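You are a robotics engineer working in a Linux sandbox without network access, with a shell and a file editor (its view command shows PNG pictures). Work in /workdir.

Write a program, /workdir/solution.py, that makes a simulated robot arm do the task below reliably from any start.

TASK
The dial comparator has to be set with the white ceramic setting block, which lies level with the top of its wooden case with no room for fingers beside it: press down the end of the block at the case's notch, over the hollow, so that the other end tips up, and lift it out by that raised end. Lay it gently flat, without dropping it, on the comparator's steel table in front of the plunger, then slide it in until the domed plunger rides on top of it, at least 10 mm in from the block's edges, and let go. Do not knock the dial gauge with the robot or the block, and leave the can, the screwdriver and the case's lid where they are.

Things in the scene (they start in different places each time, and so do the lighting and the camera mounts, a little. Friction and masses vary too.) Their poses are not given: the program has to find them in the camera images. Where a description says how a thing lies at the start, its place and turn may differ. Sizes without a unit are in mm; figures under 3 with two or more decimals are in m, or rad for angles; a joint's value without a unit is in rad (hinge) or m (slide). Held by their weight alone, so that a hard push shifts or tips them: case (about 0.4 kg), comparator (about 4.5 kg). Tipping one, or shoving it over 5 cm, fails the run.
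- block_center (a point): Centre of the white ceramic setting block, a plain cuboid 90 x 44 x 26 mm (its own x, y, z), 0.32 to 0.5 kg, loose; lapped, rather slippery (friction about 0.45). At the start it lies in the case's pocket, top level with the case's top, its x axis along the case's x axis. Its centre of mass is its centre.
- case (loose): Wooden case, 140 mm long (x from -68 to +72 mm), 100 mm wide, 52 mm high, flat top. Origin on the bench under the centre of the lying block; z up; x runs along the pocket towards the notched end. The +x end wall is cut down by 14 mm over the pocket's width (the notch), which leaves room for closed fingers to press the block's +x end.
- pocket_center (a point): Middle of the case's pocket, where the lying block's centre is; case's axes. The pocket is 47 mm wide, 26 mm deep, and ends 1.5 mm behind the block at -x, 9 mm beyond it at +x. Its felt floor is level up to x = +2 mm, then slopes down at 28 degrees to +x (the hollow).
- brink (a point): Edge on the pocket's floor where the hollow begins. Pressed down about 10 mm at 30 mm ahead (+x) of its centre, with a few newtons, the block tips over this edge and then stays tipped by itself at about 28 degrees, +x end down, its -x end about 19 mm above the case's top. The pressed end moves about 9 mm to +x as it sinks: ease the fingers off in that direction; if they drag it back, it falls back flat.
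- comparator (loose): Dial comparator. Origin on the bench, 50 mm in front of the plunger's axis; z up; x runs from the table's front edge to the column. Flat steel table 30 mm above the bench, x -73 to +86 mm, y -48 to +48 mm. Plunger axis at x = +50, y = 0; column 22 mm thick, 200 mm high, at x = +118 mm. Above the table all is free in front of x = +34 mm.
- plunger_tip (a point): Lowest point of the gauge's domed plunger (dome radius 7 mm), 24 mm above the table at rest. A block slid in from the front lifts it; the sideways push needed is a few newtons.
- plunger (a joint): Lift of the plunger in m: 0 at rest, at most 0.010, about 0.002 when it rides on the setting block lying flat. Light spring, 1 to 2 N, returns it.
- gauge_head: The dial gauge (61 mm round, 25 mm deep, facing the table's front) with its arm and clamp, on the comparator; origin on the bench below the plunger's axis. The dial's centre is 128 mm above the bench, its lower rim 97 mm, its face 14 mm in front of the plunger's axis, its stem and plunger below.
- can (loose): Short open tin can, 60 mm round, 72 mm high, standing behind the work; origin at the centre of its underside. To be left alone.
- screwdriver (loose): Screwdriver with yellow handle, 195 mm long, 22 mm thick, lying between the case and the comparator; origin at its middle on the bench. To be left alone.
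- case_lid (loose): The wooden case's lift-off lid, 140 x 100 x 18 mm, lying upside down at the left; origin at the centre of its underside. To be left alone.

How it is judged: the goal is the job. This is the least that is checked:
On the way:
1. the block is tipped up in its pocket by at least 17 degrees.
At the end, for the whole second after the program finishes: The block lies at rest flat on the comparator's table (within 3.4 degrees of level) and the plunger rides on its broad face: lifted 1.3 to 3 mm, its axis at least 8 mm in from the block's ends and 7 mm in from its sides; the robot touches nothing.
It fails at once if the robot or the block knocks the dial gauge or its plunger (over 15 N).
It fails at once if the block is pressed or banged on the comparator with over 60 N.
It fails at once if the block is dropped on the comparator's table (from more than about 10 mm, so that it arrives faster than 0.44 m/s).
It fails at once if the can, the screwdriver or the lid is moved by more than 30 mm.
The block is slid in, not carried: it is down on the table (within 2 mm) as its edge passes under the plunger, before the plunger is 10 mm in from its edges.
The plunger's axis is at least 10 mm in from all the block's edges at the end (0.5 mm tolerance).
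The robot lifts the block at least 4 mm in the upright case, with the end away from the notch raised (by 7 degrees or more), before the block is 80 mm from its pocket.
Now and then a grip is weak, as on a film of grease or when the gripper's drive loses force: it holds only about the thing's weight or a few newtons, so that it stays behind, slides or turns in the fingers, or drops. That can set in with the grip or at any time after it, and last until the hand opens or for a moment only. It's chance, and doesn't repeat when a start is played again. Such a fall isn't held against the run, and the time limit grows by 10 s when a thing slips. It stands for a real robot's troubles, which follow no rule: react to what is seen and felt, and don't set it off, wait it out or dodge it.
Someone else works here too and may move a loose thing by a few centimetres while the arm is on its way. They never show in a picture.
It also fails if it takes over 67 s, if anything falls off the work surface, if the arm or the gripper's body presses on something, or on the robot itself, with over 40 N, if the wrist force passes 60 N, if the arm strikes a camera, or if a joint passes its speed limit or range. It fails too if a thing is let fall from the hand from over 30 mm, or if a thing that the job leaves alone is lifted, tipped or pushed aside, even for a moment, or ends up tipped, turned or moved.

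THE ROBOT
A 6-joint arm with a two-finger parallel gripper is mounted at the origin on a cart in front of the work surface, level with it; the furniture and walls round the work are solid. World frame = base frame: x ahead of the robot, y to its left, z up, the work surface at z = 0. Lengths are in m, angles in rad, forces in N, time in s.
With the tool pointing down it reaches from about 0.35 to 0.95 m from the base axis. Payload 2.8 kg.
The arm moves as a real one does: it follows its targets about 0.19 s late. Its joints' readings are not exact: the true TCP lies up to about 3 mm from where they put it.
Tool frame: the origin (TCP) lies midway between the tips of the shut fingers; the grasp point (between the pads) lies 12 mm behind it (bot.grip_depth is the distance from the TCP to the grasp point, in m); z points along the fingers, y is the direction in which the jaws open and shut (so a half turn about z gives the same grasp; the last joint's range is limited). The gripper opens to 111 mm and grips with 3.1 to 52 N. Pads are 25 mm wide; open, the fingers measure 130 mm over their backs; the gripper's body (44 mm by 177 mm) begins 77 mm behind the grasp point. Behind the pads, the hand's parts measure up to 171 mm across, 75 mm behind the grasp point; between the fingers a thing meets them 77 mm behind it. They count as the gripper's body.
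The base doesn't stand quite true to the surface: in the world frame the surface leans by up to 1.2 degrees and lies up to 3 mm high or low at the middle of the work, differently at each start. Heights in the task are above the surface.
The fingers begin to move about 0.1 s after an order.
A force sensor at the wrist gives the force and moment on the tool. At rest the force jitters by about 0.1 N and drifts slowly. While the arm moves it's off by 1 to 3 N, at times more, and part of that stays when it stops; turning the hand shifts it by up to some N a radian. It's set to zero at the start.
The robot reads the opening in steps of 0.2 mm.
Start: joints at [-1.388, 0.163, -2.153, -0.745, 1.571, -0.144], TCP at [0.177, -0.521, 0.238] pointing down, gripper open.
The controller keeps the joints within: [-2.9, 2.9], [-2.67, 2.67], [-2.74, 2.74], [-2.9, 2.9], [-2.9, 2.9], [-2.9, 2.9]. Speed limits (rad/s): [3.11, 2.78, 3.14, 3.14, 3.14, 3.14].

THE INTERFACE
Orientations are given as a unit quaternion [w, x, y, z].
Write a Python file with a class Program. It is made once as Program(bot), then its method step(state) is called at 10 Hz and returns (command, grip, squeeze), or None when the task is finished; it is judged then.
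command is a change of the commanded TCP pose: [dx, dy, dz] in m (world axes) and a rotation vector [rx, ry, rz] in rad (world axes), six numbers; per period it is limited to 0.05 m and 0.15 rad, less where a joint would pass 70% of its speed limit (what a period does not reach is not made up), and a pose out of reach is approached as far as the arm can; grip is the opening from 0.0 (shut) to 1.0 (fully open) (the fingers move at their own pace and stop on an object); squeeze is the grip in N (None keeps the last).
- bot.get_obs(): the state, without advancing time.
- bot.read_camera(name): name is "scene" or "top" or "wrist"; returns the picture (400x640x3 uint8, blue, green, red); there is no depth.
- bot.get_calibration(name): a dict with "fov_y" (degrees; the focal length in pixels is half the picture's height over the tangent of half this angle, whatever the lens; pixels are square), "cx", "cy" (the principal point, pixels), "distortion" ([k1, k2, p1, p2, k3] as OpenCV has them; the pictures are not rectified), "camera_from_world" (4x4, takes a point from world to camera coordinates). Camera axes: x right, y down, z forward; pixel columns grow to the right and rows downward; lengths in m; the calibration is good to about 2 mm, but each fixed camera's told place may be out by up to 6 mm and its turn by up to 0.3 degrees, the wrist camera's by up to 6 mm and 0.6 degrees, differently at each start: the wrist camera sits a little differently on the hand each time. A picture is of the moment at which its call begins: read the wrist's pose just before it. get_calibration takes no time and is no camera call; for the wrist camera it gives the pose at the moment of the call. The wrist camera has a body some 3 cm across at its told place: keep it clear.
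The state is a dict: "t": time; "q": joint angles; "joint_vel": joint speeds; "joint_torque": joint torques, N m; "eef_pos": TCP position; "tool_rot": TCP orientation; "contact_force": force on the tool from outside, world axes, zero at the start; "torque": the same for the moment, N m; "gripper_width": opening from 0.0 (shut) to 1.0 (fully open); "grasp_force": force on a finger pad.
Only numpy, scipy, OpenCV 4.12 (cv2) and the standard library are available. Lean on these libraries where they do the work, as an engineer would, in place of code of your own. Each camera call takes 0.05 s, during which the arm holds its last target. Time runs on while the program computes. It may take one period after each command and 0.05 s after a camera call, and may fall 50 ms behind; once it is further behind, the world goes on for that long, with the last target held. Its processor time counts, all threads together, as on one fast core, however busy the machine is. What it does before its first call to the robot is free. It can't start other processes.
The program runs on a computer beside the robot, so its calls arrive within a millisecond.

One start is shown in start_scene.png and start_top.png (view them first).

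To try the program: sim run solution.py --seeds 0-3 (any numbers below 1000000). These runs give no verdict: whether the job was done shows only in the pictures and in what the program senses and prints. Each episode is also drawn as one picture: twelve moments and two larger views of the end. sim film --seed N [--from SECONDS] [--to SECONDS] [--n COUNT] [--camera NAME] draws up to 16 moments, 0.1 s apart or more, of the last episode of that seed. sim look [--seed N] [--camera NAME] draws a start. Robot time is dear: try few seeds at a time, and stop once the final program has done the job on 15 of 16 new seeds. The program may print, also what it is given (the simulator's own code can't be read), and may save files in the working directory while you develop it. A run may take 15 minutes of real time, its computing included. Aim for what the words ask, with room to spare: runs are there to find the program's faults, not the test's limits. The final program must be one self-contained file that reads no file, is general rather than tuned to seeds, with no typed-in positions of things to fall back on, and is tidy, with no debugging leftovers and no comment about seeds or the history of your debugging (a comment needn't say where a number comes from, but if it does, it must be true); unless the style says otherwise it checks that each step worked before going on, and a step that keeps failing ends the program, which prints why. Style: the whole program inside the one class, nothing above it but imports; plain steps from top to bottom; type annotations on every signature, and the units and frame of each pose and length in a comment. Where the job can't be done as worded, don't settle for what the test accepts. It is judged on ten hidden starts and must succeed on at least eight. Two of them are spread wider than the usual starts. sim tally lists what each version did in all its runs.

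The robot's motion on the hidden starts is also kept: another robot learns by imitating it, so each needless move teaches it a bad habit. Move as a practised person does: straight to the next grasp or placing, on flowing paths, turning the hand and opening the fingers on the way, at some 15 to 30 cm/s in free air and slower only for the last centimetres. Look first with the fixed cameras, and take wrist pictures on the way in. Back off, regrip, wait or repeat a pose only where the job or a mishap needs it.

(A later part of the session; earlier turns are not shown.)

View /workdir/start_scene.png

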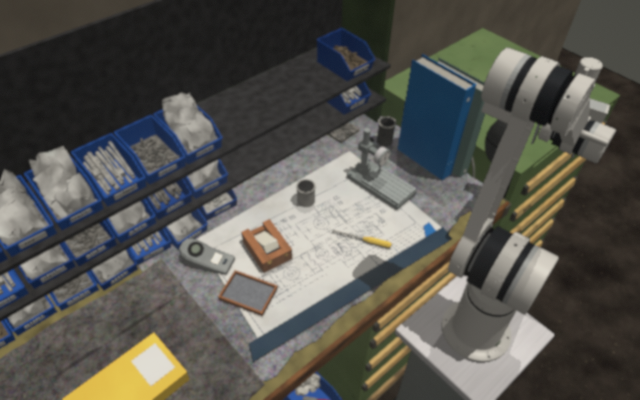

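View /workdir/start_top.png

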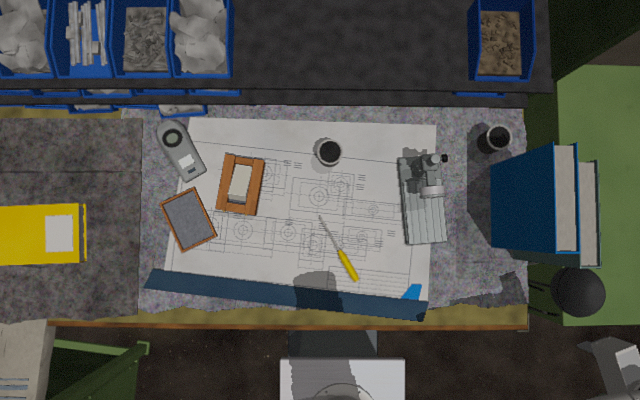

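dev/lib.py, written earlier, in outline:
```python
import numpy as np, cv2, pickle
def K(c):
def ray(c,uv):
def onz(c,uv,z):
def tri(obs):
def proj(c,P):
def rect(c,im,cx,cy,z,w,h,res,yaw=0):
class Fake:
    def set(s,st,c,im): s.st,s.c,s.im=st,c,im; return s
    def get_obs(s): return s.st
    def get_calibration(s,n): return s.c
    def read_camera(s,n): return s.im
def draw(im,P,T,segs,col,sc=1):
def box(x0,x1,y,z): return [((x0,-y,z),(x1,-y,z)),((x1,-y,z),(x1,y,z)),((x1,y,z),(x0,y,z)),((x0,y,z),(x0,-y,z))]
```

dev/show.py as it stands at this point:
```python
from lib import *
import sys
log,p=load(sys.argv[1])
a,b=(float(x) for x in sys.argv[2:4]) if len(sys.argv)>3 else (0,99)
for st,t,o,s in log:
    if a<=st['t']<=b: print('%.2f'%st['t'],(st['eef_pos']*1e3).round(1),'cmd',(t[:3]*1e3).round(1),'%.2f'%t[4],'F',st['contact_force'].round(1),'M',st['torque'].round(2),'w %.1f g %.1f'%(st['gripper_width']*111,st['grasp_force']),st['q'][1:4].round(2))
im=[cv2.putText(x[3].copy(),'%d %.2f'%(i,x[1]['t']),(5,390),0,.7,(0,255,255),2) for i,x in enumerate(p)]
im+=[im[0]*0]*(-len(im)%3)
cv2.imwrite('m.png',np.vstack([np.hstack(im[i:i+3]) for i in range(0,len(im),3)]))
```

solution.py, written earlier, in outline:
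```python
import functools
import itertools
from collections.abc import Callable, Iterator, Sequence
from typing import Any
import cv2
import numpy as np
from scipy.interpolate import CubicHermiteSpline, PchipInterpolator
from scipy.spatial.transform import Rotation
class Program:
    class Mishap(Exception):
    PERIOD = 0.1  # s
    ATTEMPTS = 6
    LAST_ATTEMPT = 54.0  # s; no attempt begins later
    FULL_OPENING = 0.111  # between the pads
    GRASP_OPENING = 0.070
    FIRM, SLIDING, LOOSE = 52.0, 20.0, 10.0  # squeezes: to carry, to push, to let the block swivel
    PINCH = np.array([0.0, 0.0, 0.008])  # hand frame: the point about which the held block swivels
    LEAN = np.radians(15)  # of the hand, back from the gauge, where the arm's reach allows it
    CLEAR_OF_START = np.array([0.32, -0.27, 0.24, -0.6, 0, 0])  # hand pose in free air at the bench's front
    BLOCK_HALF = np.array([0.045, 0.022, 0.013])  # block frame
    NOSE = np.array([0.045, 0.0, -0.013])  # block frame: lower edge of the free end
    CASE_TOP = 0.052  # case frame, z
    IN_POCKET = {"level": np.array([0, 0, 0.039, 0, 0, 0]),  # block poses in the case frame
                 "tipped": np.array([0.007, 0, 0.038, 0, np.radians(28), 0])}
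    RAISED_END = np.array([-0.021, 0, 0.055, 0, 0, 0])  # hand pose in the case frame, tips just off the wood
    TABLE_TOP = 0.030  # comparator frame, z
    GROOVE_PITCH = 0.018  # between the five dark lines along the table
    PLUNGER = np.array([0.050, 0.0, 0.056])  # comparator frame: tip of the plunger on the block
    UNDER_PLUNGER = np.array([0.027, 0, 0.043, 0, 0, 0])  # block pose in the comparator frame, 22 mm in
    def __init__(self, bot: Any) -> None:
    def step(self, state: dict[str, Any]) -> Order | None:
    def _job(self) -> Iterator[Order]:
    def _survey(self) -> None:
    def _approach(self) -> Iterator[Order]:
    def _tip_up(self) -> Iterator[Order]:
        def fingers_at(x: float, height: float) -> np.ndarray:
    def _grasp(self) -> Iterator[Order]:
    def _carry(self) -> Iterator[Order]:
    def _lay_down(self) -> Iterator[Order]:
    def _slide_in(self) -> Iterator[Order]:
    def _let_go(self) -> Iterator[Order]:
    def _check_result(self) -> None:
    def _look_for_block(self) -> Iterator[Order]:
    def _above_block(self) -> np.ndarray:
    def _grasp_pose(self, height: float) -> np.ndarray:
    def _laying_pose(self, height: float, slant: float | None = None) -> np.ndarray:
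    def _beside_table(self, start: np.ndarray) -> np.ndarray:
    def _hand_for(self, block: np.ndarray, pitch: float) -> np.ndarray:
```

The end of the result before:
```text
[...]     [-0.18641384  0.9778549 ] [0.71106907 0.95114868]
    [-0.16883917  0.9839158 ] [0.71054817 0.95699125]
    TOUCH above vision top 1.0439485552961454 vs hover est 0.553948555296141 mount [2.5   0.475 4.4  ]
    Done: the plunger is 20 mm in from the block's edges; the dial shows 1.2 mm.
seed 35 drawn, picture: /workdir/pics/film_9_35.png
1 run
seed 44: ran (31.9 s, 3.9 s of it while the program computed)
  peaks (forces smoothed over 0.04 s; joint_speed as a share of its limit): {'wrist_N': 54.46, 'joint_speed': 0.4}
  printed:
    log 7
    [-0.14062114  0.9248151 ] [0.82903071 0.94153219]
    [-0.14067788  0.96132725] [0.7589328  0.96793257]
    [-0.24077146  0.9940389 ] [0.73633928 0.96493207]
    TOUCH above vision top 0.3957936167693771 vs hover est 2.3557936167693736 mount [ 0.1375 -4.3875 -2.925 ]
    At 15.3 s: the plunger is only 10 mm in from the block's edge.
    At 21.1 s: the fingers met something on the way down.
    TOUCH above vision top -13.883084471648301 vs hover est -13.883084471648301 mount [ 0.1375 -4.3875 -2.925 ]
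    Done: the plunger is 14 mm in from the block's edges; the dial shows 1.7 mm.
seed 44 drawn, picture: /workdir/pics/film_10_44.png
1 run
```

```bash
cd /workdir; cat > dev/rep.py <<'E'
# redraw logged pictures with the estimate held just after each (taken from the next picture's record)
from lib import *
import sys; sys.path.insert(0,'.')
from solution import Program
f=Fake();g=Program(f);log,p=load(sys.argv[1]);T=[]
a,b=(int(x) for x in sys.argv[2:4]) if len(sys.argv)>3 else (2,99)
for i in range(a,min(b,len(p))):
    f.set(*p[i][1:4]);e=p[min(i+1,len(p)-1)][4];g.mount_error=e['mount'];v=g._view(p[i][0]);im=v[0].astype('uint8')
    blk=g._compose(g._hand(),e['held']) if e['held'] is not None and p[i][4]['held'] is not None else e['block']
    draw(im,v[1],g._frames(blk),BLOCK,(0,255,0));draw(im,v[1],g._frames(e['comp']),COMP,(0,0,255));draw(im,v[1],g._frames(e['case']),CASE,(255,0,0))
    print(i,'%.2f'%p[i][1]['t'],e['lie'],'comp',e['comp'][:4],'held',e['held'],'blk',blk)
    T.append(cv2.putText(im[:330,60:580].copy(),'%d %.2f'%(i,p[i][1]['t']),(5,325),0,.7,(0,255,255),2))
T+=[T[0]*0]*(-len(T)%3)
cv2.imwrite(sys.argv[4] if len(sys.argv)>4 else 'm.png',np.vstack([np.hstack(T[i:i+3]) for i in range(0,len(T),3)]))
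E
python3 dev/rep.py 5 4 16 m.png; python3 dev/rep.py 7 4 16 m2.png
```

View /workdir/m.png

View /workdir/m2.png

```text
4 4.40 tipped comp [ 0.5183 -0.2598  0.      0.1072] held [ 0.028   0.     -0.0199 -0.      0.4909  0.    ] blk [ 0.6486  0.1209  0.0723 -0.0989  0.4918 -0.001 ]
5 6.75 tipped comp [ 0.5183 -0.2598  0.      0.1072] held [ 0.028   0.     -0.0199 -0.      0.4909  0.    ] blk [ 0.6478  0.1209  0.0859 -0.0987  0.4905 -0.0008]
6 8.40 tipped comp [ 0.5183 -0.2598  0.      0.1072] held [ 0.028   0.     -0.0199 -0.      0.4909  0.    ] blk [ 0.4887 -0.1136  0.114   0.0198  0.3322 -0.005 ]
7 8.45 tipped comp [ 0.5184 -0.2683 -0.006   0.0947] held [ 0.028   0.     -0.0199 -0.      0.4909  0.    ] blk [ 0.4861 -0.1233  0.1141  0.0245  0.3261 -0.0051]
8 9.20 tipped comp [ 0.5184 -0.2683 -0.006   0.0947] held [ 0.028   0.     -0.0199 -0.      0.4909  0.    ] blk [ 0.4797 -0.2531  0.0897  0.0842  0.2457  0.0006]
9 9.25 tipped comp [ 0.5204 -0.2666 -0.0067  0.0872] held [ 0.028   0.     -0.0199 -0.      0.4909  0.    ] blk [ 0.4801 -0.2595  0.0867  0.0863  0.241   0.0004]
10 9.80 tipped comp [ 0.5189 -0.2669 -0.006   0.0972] held [ 0.0336  0.     -0.0128  0.      0.2618  0.    ] blk [ 0.4961 -0.2714  0.0679  0.0861 -0.002   0.0018]
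11 10.75 tipped comp [ 0.5189 -0.2669 -0.006   0.0972] held None blk [ 0.5453 -0.267   0.0381  0.0963 -0.0054 -0.0046]
12 13.20 tipped comp [ 0.5204 -0.2667 -0.0083  0.0972] held None blk [ 0.4945 -0.2728  0.0347  0.1163  0.      0.    ]
13 13.95 astray comp [ 0.5199 -0.2672 -0.0075  0.0947] held None blk [ 0.523  -0.2758  0.0926 -1.6763  1.51   -0.18  ]
14 17.58 astray comp [ 0.5199 -0.2672 -0.0075  0.0947] held None blk [ 0.525  -0.2768  0.0941 -1.7163  1.47   -0.12  ]
15 18.83 astray comp [ 0.5094 -0.2502 -0.0045  0.0375] held None blk [ 0.5155 -0.2658  0.0941  1.5363  1.51   -0.045 ]
4 4.90 tipped comp [ 0.451  -0.0479  0.      0.0599] held [ 0.0283  0.     -0.019   0.      0.4909  0.    ] blk [ 0.6043  0.2581  0.0656  0.3206  0.4904 -0.0004]
5 7.05 tipped comp [ 0.451  -0.0479  0.      0.0599] held [ 0.0283  0.     -0.019   0.      0.4909  0.    ] blk [ 0.6039  0.2579  0.0795  0.3206  0.4886 -0.0004]
6 8.40 tipped comp [ 0.451  -0.0479  0.      0.0599] held [ 0.0283  0.     -0.019   0.      0.4909  0.    ] blk [0.4289 0.1072 0.1113 0.2045 0.4982 0.0009]
7 8.45 tipped comp [ 0.4394 -0.0548 -0.0038  0.0549] held [ 0.0283  0.     -0.019   0.      0.4909  0.    ] blk [0.4247 0.0985 0.1115 0.197  0.4979 0.0009]
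8 9.20 tipped comp [ 0.4394 -0.0548 -0.0038  0.0549] held [ 0.0283  0.     -0.019   0.      0.4909  0.    ] blk [ 0.4169 -0.0378  0.1006  0.0742  0.4851 -0.003 ]
9 9.25 tipped comp [ 0.3984 -0.0236 -0.003   0.0475] held [ 0.0283  0.     -0.019   0.      0.4909  0.    ] blk [ 0.4167 -0.0446  0.0982  0.0678  0.4855 -0.0028]
10 9.60 tipped comp [ 0.3984 -0.0236 -0.003   0.0475] held [ 0.0283  0.     -0.019   0.      0.4909  0.    ] blk [ 0.4169 -0.0492  0.0889  0.0454  0.4903 -0.0007]
11 9.65 tipped comp [ 0.3984 -0.0236 -0.003   0.0475] held [ 0.0283  0.     -0.019   0.      0.4909  0.    ] blk [ 0.4175 -0.0441  0.089   0.0453  0.4902 -0.0006]
12 9.90 tipped comp [ 0.3984 -0.0236 -0.003   0.0475] held [ 0.0283  0.     -0.019   0.      0.4909  0.    ] blk [ 0.4195 -0.031   0.0903  0.0482  0.4871 -0.0018]
13 9.95 tipped comp [ 0.4398 -0.0505 -0.0015  0.06  ] held [ 0.0283  0.     -0.019   0.      0.4909  0.    ] blk [ 0.4193 -0.0307  0.0904  0.0478  0.4876 -0.0016]
14 11.30 tipped comp [ 0.4393 -0.0505 -0.003   0.06  ] held [ 0.0377  0.     -0.0025  0.      0.      0.    ] blk [ 0.4296 -0.0511  0.0875  0.0589 -0.0015 -0.0002]
15 12.85 tipped comp [ 0.4393 -0.0505 -0.003   0.06  ] held None blk [ 0.4661 -0.0493  0.0437  0.0602 -0.0024  0.0002]
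```

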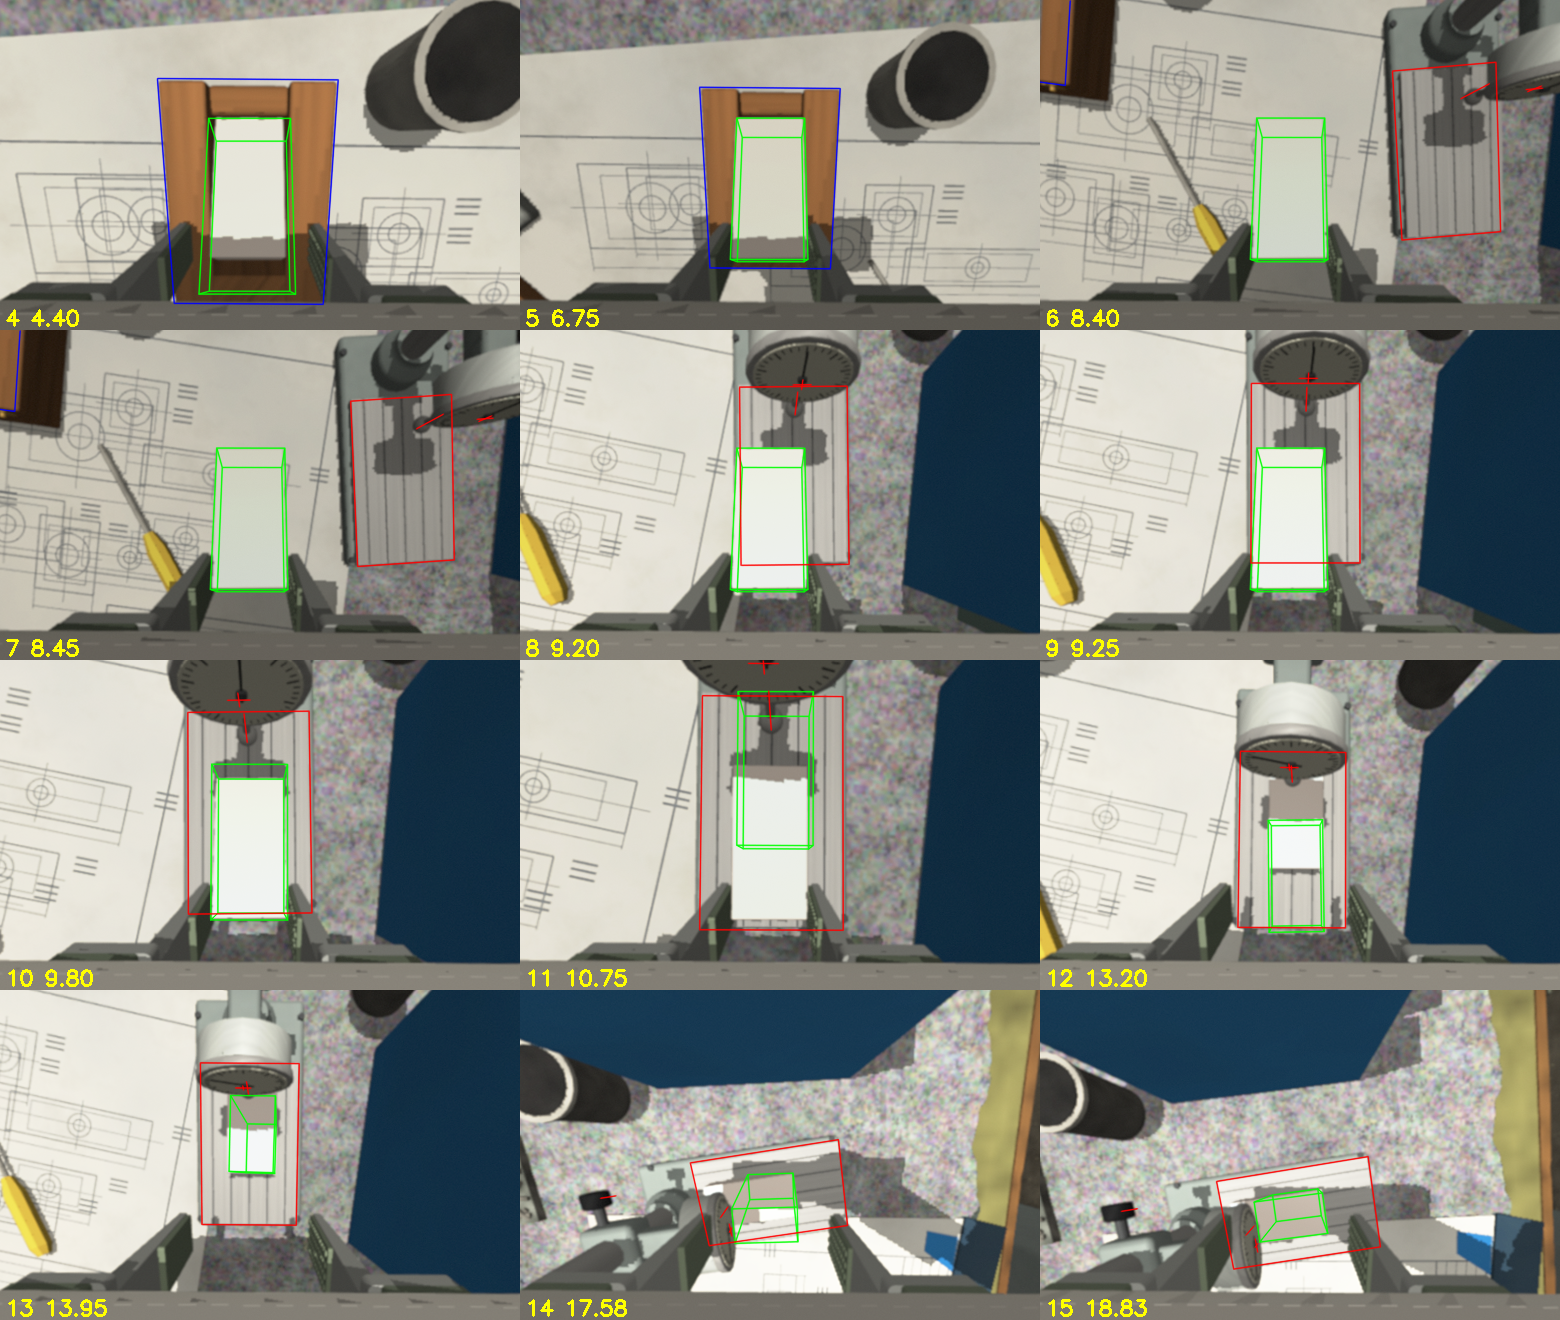

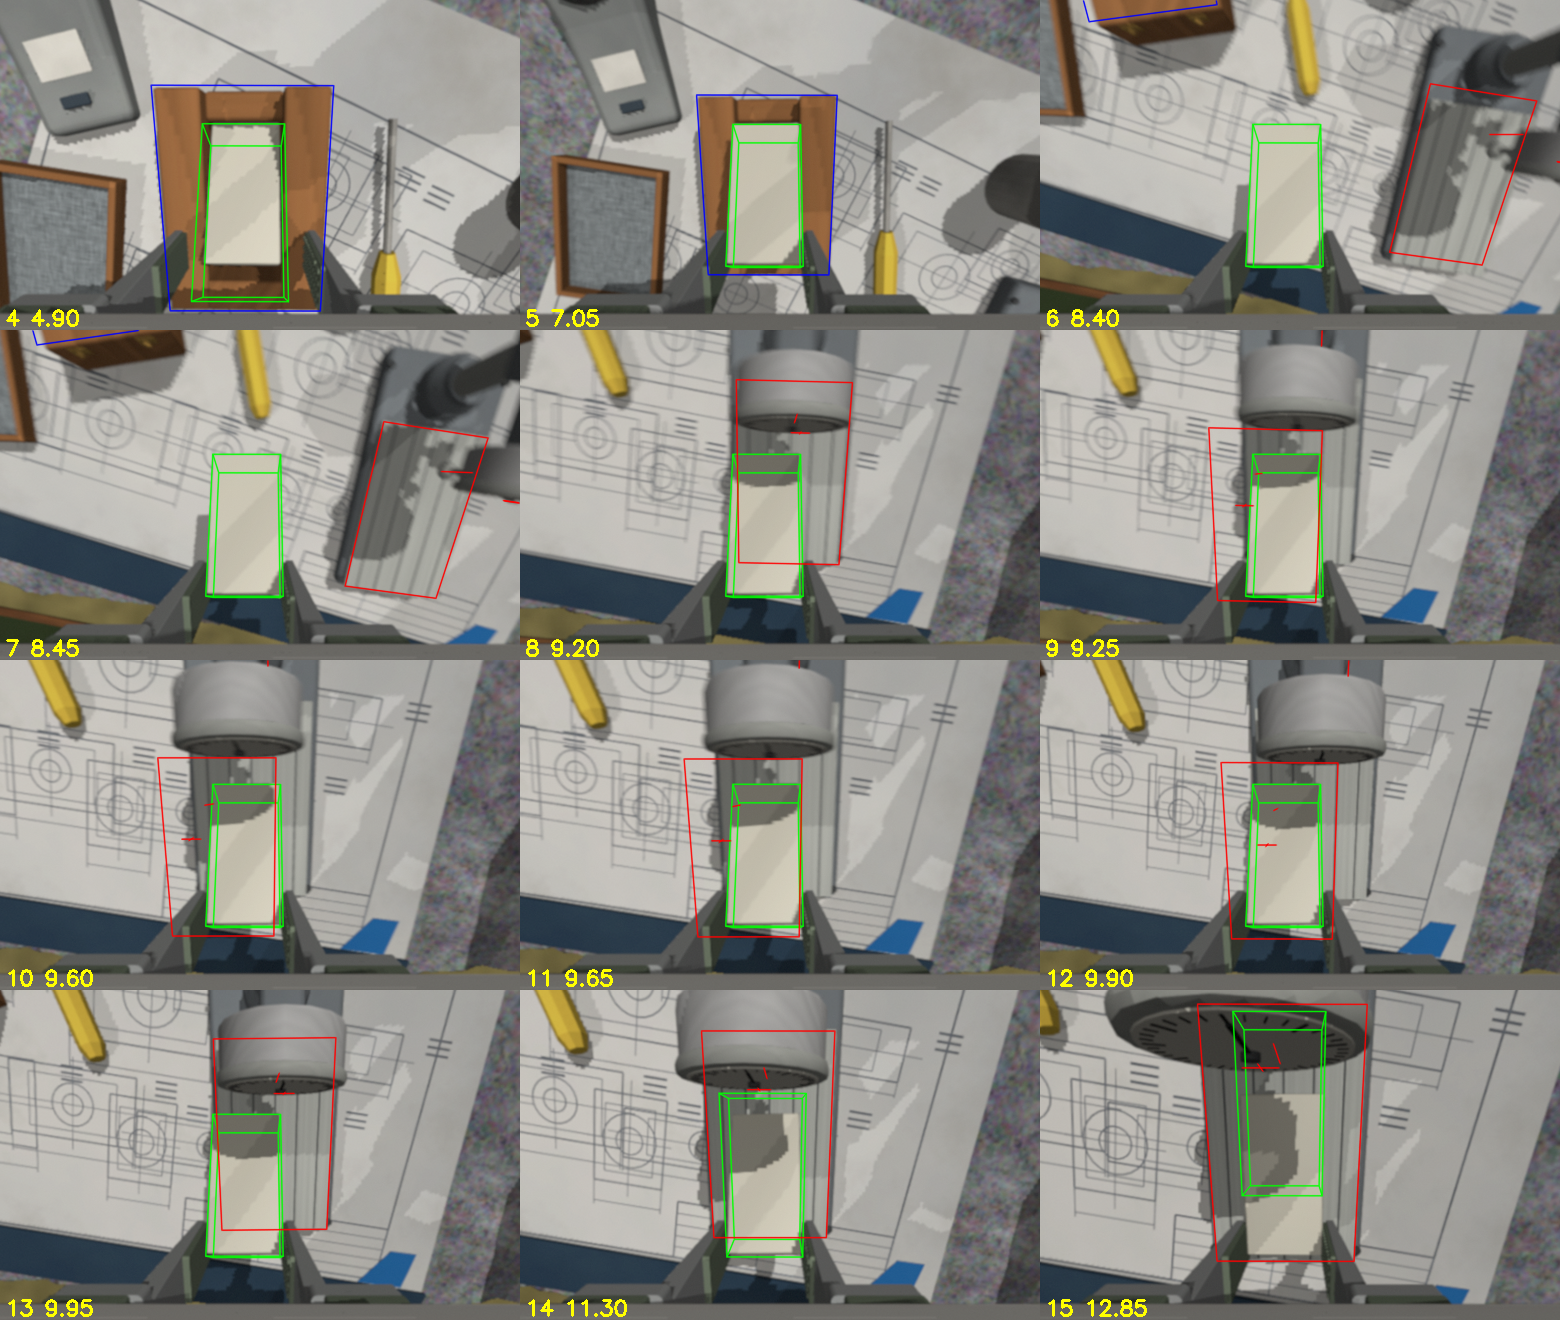

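```bash
cd /workdir; cat > dev/t6.py <<'E'
from lib import *
import sys; sys.path.insert(0,'.')
from solution import Program
f=Fake();g=Program(f);T=[]
for r,t in ((3,8.5),(2,6.7),(6,10.2)):
    log,p=load(r);st=min(log,key=lambda l:abs(l[0]['t']-t))[0];print(r,st['eef_pos'],p[-1][4]['comp'],[round(x[1]['t'],2) for x in p])
for r,i in ((4,-1),(6,-1),(5,12),(7,16),(7,-1),(3,-1)):
    log,p=load(r);f.set(*p[i][1:4]);e=p[i][4];g.mount_error=e['mount'];v=g._view('wrist')
    im=cv2.resize(v[0].astype('uint8'),None,fx=3,fy=3,interpolation=cv2.INTER_CUBIC)
    draw(im,v[1],g._frames(e['comp']),COMP,(0,0,255),3);draw(im,v[1],g._frames(e['block']),BLOCK[:4],(0,255,0),3)
    T.append(im[:780,660:1260])
cv2.imwrite('m.png',np.vstack([np.hstack(T[:3]),np.hstack(T[3:])]))
E
python3 dev/t6.py; python3 dev/show.py 7 11.2 15 >o.txt; python3 dev/t6.py >/dev/null; cat o.txt;  python3 - <<'E'
import sys; sys.path.insert(0,'/workdir/dev')
from lib import *
log,p=load(4)
for st,t,o,s in log:
    if 7.9<st['t']<12.3: print('%.2f'%st['t'],(st['eef_pos']*1e3).round(1),'cmd',(t[:3]*1e3).round(1),'F',st['contact_force'].round(1),'g %.1f'%st['grasp_force'])
print(p[-1][4])
E
```

View /workdir/m.png

```text
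3 [ 0.5347 -0.053   0.1287] [ 0.5859 -0.2057 -0.009  -0.2817  0.      0.    ] [0.0, 0.05, 3.2, 3.85, 4.7, 6.85, 8.3, 8.35, 9.1, 9.15, 9.4, 9.45, 10.0, 11.45, 13.9]
2 [ 0.4929 -0.1597  0.1179] [ 0.5106  0.1362 -0.006  -0.1022  0.      0.    ] [0.0, 0.05, 2.1, 2.85, 3.7, 5.95, 7.2, 7.25, 8.1, 8.15, 8.7, 9.85, 12.3]
6 [ 0.5467 -0.1586  0.1197] [ 0.6013  0.099  -0.0015 -0.025   0.      0.    ] [0.0, 0.05, 2.4, 3.45, 5.9, 6.95, 9.3, 10.65, 10.7, 11.35, 11.4, 11.95, 13.0, 15.45]
11.20 [391.8 -52.   92.4] cmd [389.4 -53.6  85.2] 0.00 F [-0.1 -0.3 -3.5] M [-0.03  0.1  -0.  ] w 43.3 g 52.0 [ 0.44 -2.73 -1.6 ]
11.30 [392.  -53.3  90. ] cmd [390.  -53.6  82.7] 0.00 F [-0.8 -0.1 -3.6] M [-0.04  0.11  0.01] w 43.3 g 52.0 [ 0.45 -2.73 -1.61]
11.45 [392.1 -54.1  86.5] cmd [390.4 -53.5  79.7] 0.00 F [-0.2  0.4 -3.5] M [-0.03  0.09  0.01] w 43.3 g 52.0 [ 0.47 -2.73 -1.63]
11.55 [392.6 -54.3  85. ] cmd [390.8 -53.5  76.5] 0.00 F [ 0.3 -0.4 -3.6] M [-0.03  0.1  -0.  ] w 43.3 g 52.0 [ 0.48 -2.73 -1.64]
11.65 [393.1 -54.5  82.9] cmd [391.1 -53.5  73.1] 0.00 F [ 0.6 -0.7 -4.6] M [-0.03  0.1   0.  ] w 43.3 g 52.0 [ 0.5  -2.73 -1.66]
11.75 [393.4 -54.6  80. ] cmd [391.  -53.5  69.7] 0.00 F [-2.   0.   2.2] M [0.02 0.24 0.03] w 43.3 g 52.0 [ 0.51 -2.73 -1.67]
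11.85 [393.4 -54.6  76.5] cmd [390.6 -53.5  66.4] 0.00 F [-0.9 -0.4 -0.3] M [0.02 0.2  0.01] w 44.0 g 10.0 [ 0.53 -2.73 -1.69]
11.95 [393.4 -54.6  72.9] cmd [389.8 -53.5  63. ] 0.00 F [-1.  -0.5  0.3] M [-0.01  0.18  0.01] w 44.0 g 10.0 [ 0.55 -2.73 -1.71]
12.05 [393.5 -54.7  69.5] cmd [388.8 -53.6  59.7] 0.00 F [-1.2  0.1  0.1] M [-0.03  0.15 -0.01] w 44.0 g 10.0 [ 0.57 -2.73 -1.73]
12.15 [393.6 -54.6  66.1] cmd [387.7 -53.6  56.6] 0.00 F [-1.5 -0.7 -0.3] M [-0.05  0.14 -0.01] w 44.0 g 10.0 [ 0.59 -2.73 -1.75]
12.25 [393.5 -54.6  62.8] cmd [386.5 -53.7  53.6] 0.00 F [-1.6 -0.4  0. ] M [-0.07  0.1   0.01] w 44.0 g 10.0 [ 0.61 -2.73 -1.77]
12.35 [393.3 -54.6  59.5] cmd [385.4 -53.8  50.9] 0.00 F [-1.5 -0.2 -0.1] M [-0.08  0.1  -0.02] w 44.0 g 10.0 [ 0.63 -2.73 -1.79]
12.45 [393.1 -54.5  56.4] cmd [384.6 -53.8  48.4] 0.00 F [-1.5 -0.4 -0.8] M [-0.07  0.1  -0.01] w 44.0 g 10.0 [ 0.65 -2.73 -1.81]
12.55 [392.8 -54.4  53.4] cmd [383.9 -53.9  46.3] 0.00 F [-1.6 -0.7 -0.3] M [-0.11  0.09 -0.03] w 44.0 g 10.0 [ 0.67 -2.73 -1.82]
12.65 [392.4 -54.3  50.7] cmd [383.7 -53.9  44.5] 0.00 F [-0.9 -0.6 -0.2] M [-0.1   0.08 -0.04] w 44.0 g 10.0 [ 0.68 -2.73 -1.84]
12.75 [392.1 -54.5  48.2] cmd [383.8 -53.9  42.9] 0.00 F [-0.9  0.1 -0.2] M [0.07 0.08 0.03] w 44.0 g 10.0 [ 0.69 -2.73 -1.85]
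12.85 [391.9 -54.8  46.3] cmd [386.  -53.7  43.3] 0.00 F [-4.4  3.6 13. ] M [0.76 0.81 0.08] w 44.0 g 10.1 [ 0.71 -2.73 -1.86]
13.00 [393.  -55.2  45.6] cmd [389.1 -53.6  43.7] 0.00 F [-6.7  4.7 28.8] M [1.01 1.28 0.08] w 43.8 g 20.1 [ 0.72 -2.73 -1.88]
13.10 [393.1 -55.2  45.4] cmd [392.9 -53.3  44.1] 0.00 F [-7.4  4.9 29.6] M [1.09 1.33 0.11] w 43.8 g 20.1 [ 0.72 -2.73 -1.88]
13.20 [393.1 -55.2  45.4] cmd [397.2 -53.1  44.5] 0.00 F [-7.7  4.8 30. ] M [1.09 1.34 0.11] w 43.8 g 20.1 [ 0.72 -2.73 -1.88]
13.30 [393.1 -55.2  45.4] cmd [401.8 -52.8  44.9] 0.00 F [-7.6  4.7 29.7] M [1.1  1.32 0.09] w 43.8 g 20.1 [ 0.72 -2.73 -1.88]
13.40 [393.7 -55.4  44.9] cmd [406.6 -52.5  45.3] 0.00 F [-9.5  5.5 28.2] M [1.21 1.69 0.15] w 43.8 g 20.1 [ 0.72 -2.73 -1.88]
13.50 [396.2 -56.1  44.3] cmd [411.4 -52.2  45.7] 0.00 F [-11.4   1.6  26.7] M [0.35 2.05 0.08] w 43.8 g 20.1 [ 0.71 -2.72 -1.86]
13.60 [400.3 -56.1  44.3] cmd [415.9 -51.9  46.1] 0.00 F [-5.9 -0.6 13.2] M [-0.04  1.19 -0.  ] w 43.8 g 20.1 [ 0.71 -2.7  -1.84]
13.70 [404.8 -55.9  44.4] cmd [420.  -51.7  46.1] 0.00 F [-4.7 -1.   7.1] M [-0.1   0.66  0.  ] w 43.8 g 20.0 [ 0.7  -2.69 -1.82]
13.80 [409.  -55.6  44.4] cmd [423.5 -51.5  46.1] 0.00 F [-4.2  0.2  4.4] M [-0.16  0.71 -0.01] w 43.8 g 20.0 [ 0.69 -2.68 -1.8 ]
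13.90 [413.5 -55.1  44.4] cmd [426.2 -51.3  46.1] 0.00 F [-2.7 -0.8  5.8] M [-0.28  0.61 -0.02] w 43.8 g 20.0 [ 0.68 -2.66 -1.78]
14.00 [418.3 -54.   44.7] cmd [428.  -51.2  45.7] 0.00 F [-1.4  0.2 -1.8] M [-0.14  0.25 -0.03] w 43.8 g 20.0 [ 0.68 -2.65 -1.76]
14.10 [422.5 -52.8  45.5] cmd [428.6 -51.2  45.3] 0.00 F [-0.7 -0.9 -4.1] M [-0.09  0.26 -0.02] w 43.8 g 20.0 [ 0.67 -2.64 -1.74]
14.20 [425.6 -52.   46. ] cmd [428.6 -51.2  44.9] 0.00 F [-0.5 -0.7 -4.3] M [-0.07  0.27  0.  ] w 43.8 g 20.0 [ 0.67 -2.63 -1.73]
14.30 [427.4 -51.7  46. ] cmd [428.6 -51.2  44.5] 0.00 F [-0.9 -0.3 -3.9] M [-0.09  0.26  0.  ] w 43.8 g 20.0 [ 0.67 -2.63 -1.73]
14.40 [428.4 -51.6  46.1] cmd [428.6 -51.2  44.5] 0.00 F [-1.  -0.5 -3.9] M [-0.05  0.28  0.01] w 43.8 g 20.0 [ 0.67 -2.63 -1.73]
14.50 [428.9 -51.6  46.2] cmd [428.6 -51.2  44.5] 0.00 F [-0.9 -0.4 -3.8] M [-0.03  0.28  0.01] w 43.8 g 20.0 [ 0.67 -2.63 -1.73]
14.60 [429.5 -51.7  46.4] cmd [425.7 -51.4  48.9] 0.00 F [-0.2 -0.1  0.1] M [ 0.   -0.02  0.01] w 51.5 g 0.0 [ 0.67 -2.62 -1.73]
14.70 [429.5 -51.6  46.4] cmd [418.3 -51.8  60. ] 0.00 F [-0.3 -0.1  0.3] M [0.03 0.   0.02] w 63.2 g 0.0 [ 0.67 -2.62 -1.73]
14.80 [429.5 -51.7  47.1] cmd [408.7 -52.4  74.5] 0.00 F [ 0.4 -0.5 -0.2] M [-0.02 -0.07  0.01] w 69.2 g 0.0 [ 0.67 -2.62 -1.72]
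14.90 [424.7 -50.2  51.9] cmd [399.1 -53.   88.9] 0.00 F [-0.5 -1.2 -1.3] M [-0.02 -0.02 -0.01] w 69.9 g 0.0 [ 0.64 -2.64 -1.7 ]
15.00 [417.6 -49.4  63.4] cmd [391.7 -53.4 100. ] 0.00 F [ 1.3  0.8 -0.6] M [0.01 0.   0.01] w 70.1 g 0.0 [ 0.59 -2.66 -1.67]
8.00 [471.6  89.8 117. ] cmd [466.2 136.1  96.6] F [-0.9  1.5 -3. ] g 52.0
8.10 [468.5 108.2 110.1] cmd [466.1 140.2  91. ] F [-1.2  1.4 -3.4] g 52.0
8.20 [464.6 122.7 102.5] cmd [467.4 139.9  85.5] F [-0.3  3.  -5.6] g 52.0
8.40 [463.9 136.1  92.5] cmd [470.7 139.3  79.9] F [ 0.3  0.7 -4.2] g 52.0
8.50 [466.5 137.8  90.8] cmd [474.6 138.6  74.4] F [ 0.2  0.6 -4. ] g 52.0
8.60 [469.2 138.4  86.4] cmd [478.2 138.   69.4] F [-0.7  1.7 -4.6] g 52.0
8.70 [471.9 138.7  79.8] cmd [480.  137.8  65.2] F [-0.   0.4 -5. ] g 52.0
8.80 [474.7 139.2  73.7] cmd [480.6 137.8  61.6] F [ 0.3  0.2 -4.6] g 52.0
8.95 [478.3 139.7  67.7] cmd [481.  137.8  58. ] F [-1.7  0.8  0.2] g 52.0
9.05 [479.8 138.9  65.2] cmd [480.9 137.8  54.3] F [-0.2  0.7 -1.3] g 10.0
9.15 [480.8 138.2  62.2] cmd [480.7 137.8  50.8] F [-0.6  0.7 -0.2] g 10.0
9.25 [481.1 137.8  58.3] cmd [480.5 137.9  47.8] F [-0.1  1.1 -0.6] g 10.0
9.35 [480.8 137.5  54.2] cmd [480.3 137.9  45.5] F [-1.1  0.2 -1. ] g 10.0
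9.45 [480.6 137.4  50.6] cmd [480.4 137.9  43.8] F [-1.1  0.9 -1.3] g 10.0
9.55 [480.7 137.5  48.3] cmd [482.6 137.8  44.2] F [-4.3  0.6 13.1] g 10.0
9.70 [482.2 137.7  48. ] cmd [485.7 137.8  44.6] F [-8.6 -0.5 27.6] g 20.0
9.80 [483.5 137.8  48. ] cmd [489.5 137.7  44.6] F [-3.1 -0.3  6.4] g 20.0
9.90 [485.7 137.9  47.9] cmd [493.9 137.6  45. ] F [-7.3  0.8 19.7] g 20.0
10.00 [488.7 137.8  47.2] cmd [498.5 137.6  45.4] F [-8.4  0.9 26.4] g 20.1
10.10 [492.1 137.7  46.7] cmd [503.3 137.5  45.8] F [-7.5  0.9 25. ] g 20.0
10.20 [496.1 137.6  46.6] cmd [508.  137.4  46.2] F [-8.6  0.9 22.4] g 20.0
10.30 [500.4 137.5  46.5] cmd [512.5 137.3  46.6] F [-5.5 -0.1 16.8] g 20.0
10.40 [504.8 137.3  46.4] cmd [516.7 137.2  47. ] F [-5.2  0.7 12.9] g 20.0
10.50 [509.2 137.2  46.3] cmd [520.2 137.2  47.2] F [-3.9  0.7  9.6] g 20.0
10.60 [513.3 137.1  46.2] cmd [522.9 137.1  47.2] F [-2.5  0.6  6.1] g 20.0
10.70 [517.  136.9  46.2] cmd [524.7 137.1  47.2] F [-3.2  0.3  4.7] g 20.0
10.80 [520.1 136.8  46.1] cmd [525.3 137.1  47.2] F [-3.5  1.2  3.9] g 20.0
10.90 [522.4 136.7  46.1] cmd [525.3 137.1  47.2] F [-1.9  1.   2. ] g 20.0
11.00 [523.8 136.6  46.4] cmd [525.3 137.1  46.9] F [-1.3  0.1 -1.2] g 20.0
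11.10 [524.7 136.5  47. ] cmd [525.3 137.1  46.9] F [-1.2  0.6 -2.1] g 20.0
11.20 [525.  136.6  47.1] cmd [525.3 137.1  46.9] F [-1.   0.5 -2.6] g 20.0
11.30 [525.5 136.6  47.5] cmd [522.4 137.1  51.3] F [-0.1  0.6 -0.1] g 0.0
11.40 [525.7 136.6  47.8] cmd [515.  137.3  62.4] F [ 0.3  0.4 -0.6] g 0.0
11.50 [526.6 136.8  50.4] cmd [505.3 137.4  76.9] F [ 0.7  0.3 -0.5] g 0.0
11.60 [521.8 136.2  56.3] cmd [495.7 137.6  91.3] F [-0.9  0.8 -0.7] g 0.0
11.70 [514.2 135.2  67.6] cmd [488.3 137.7 102.4] F [-0.6  0.4 -1.8] g 0.0
11.80 [506.6 134.2  82. ] cmd [485.3 137.8 106.9] F [0.7 1.4 0.2] g 0.0
11.90 [499.3 133.8  95.9] cmd [485.3 137.8 106.9] F [-0.4  1.3  2.2] g 0.0
12.00 [494.3 134.2 106.1] cmd [485.3 137.8 106.9] F [ 1.2 -0.7 -0.1] g 0.0
{'case': array([ 0.5686, -0.1732, -0.0004,  0.3056,  0.    ,  0.    ]), 'comp': array([ 0.5339,  0.1369, -0.0023, -0.0176,  0.    ,  0.    ]), 'held': None, 'block': array([ 0.5602,  0.1359,  0.0442, -0.0181, -0.0007, -0.0003]), 'lie': 'tipped', 'mount': array([ 0.0016, -0.0045, -0.0005])}
```

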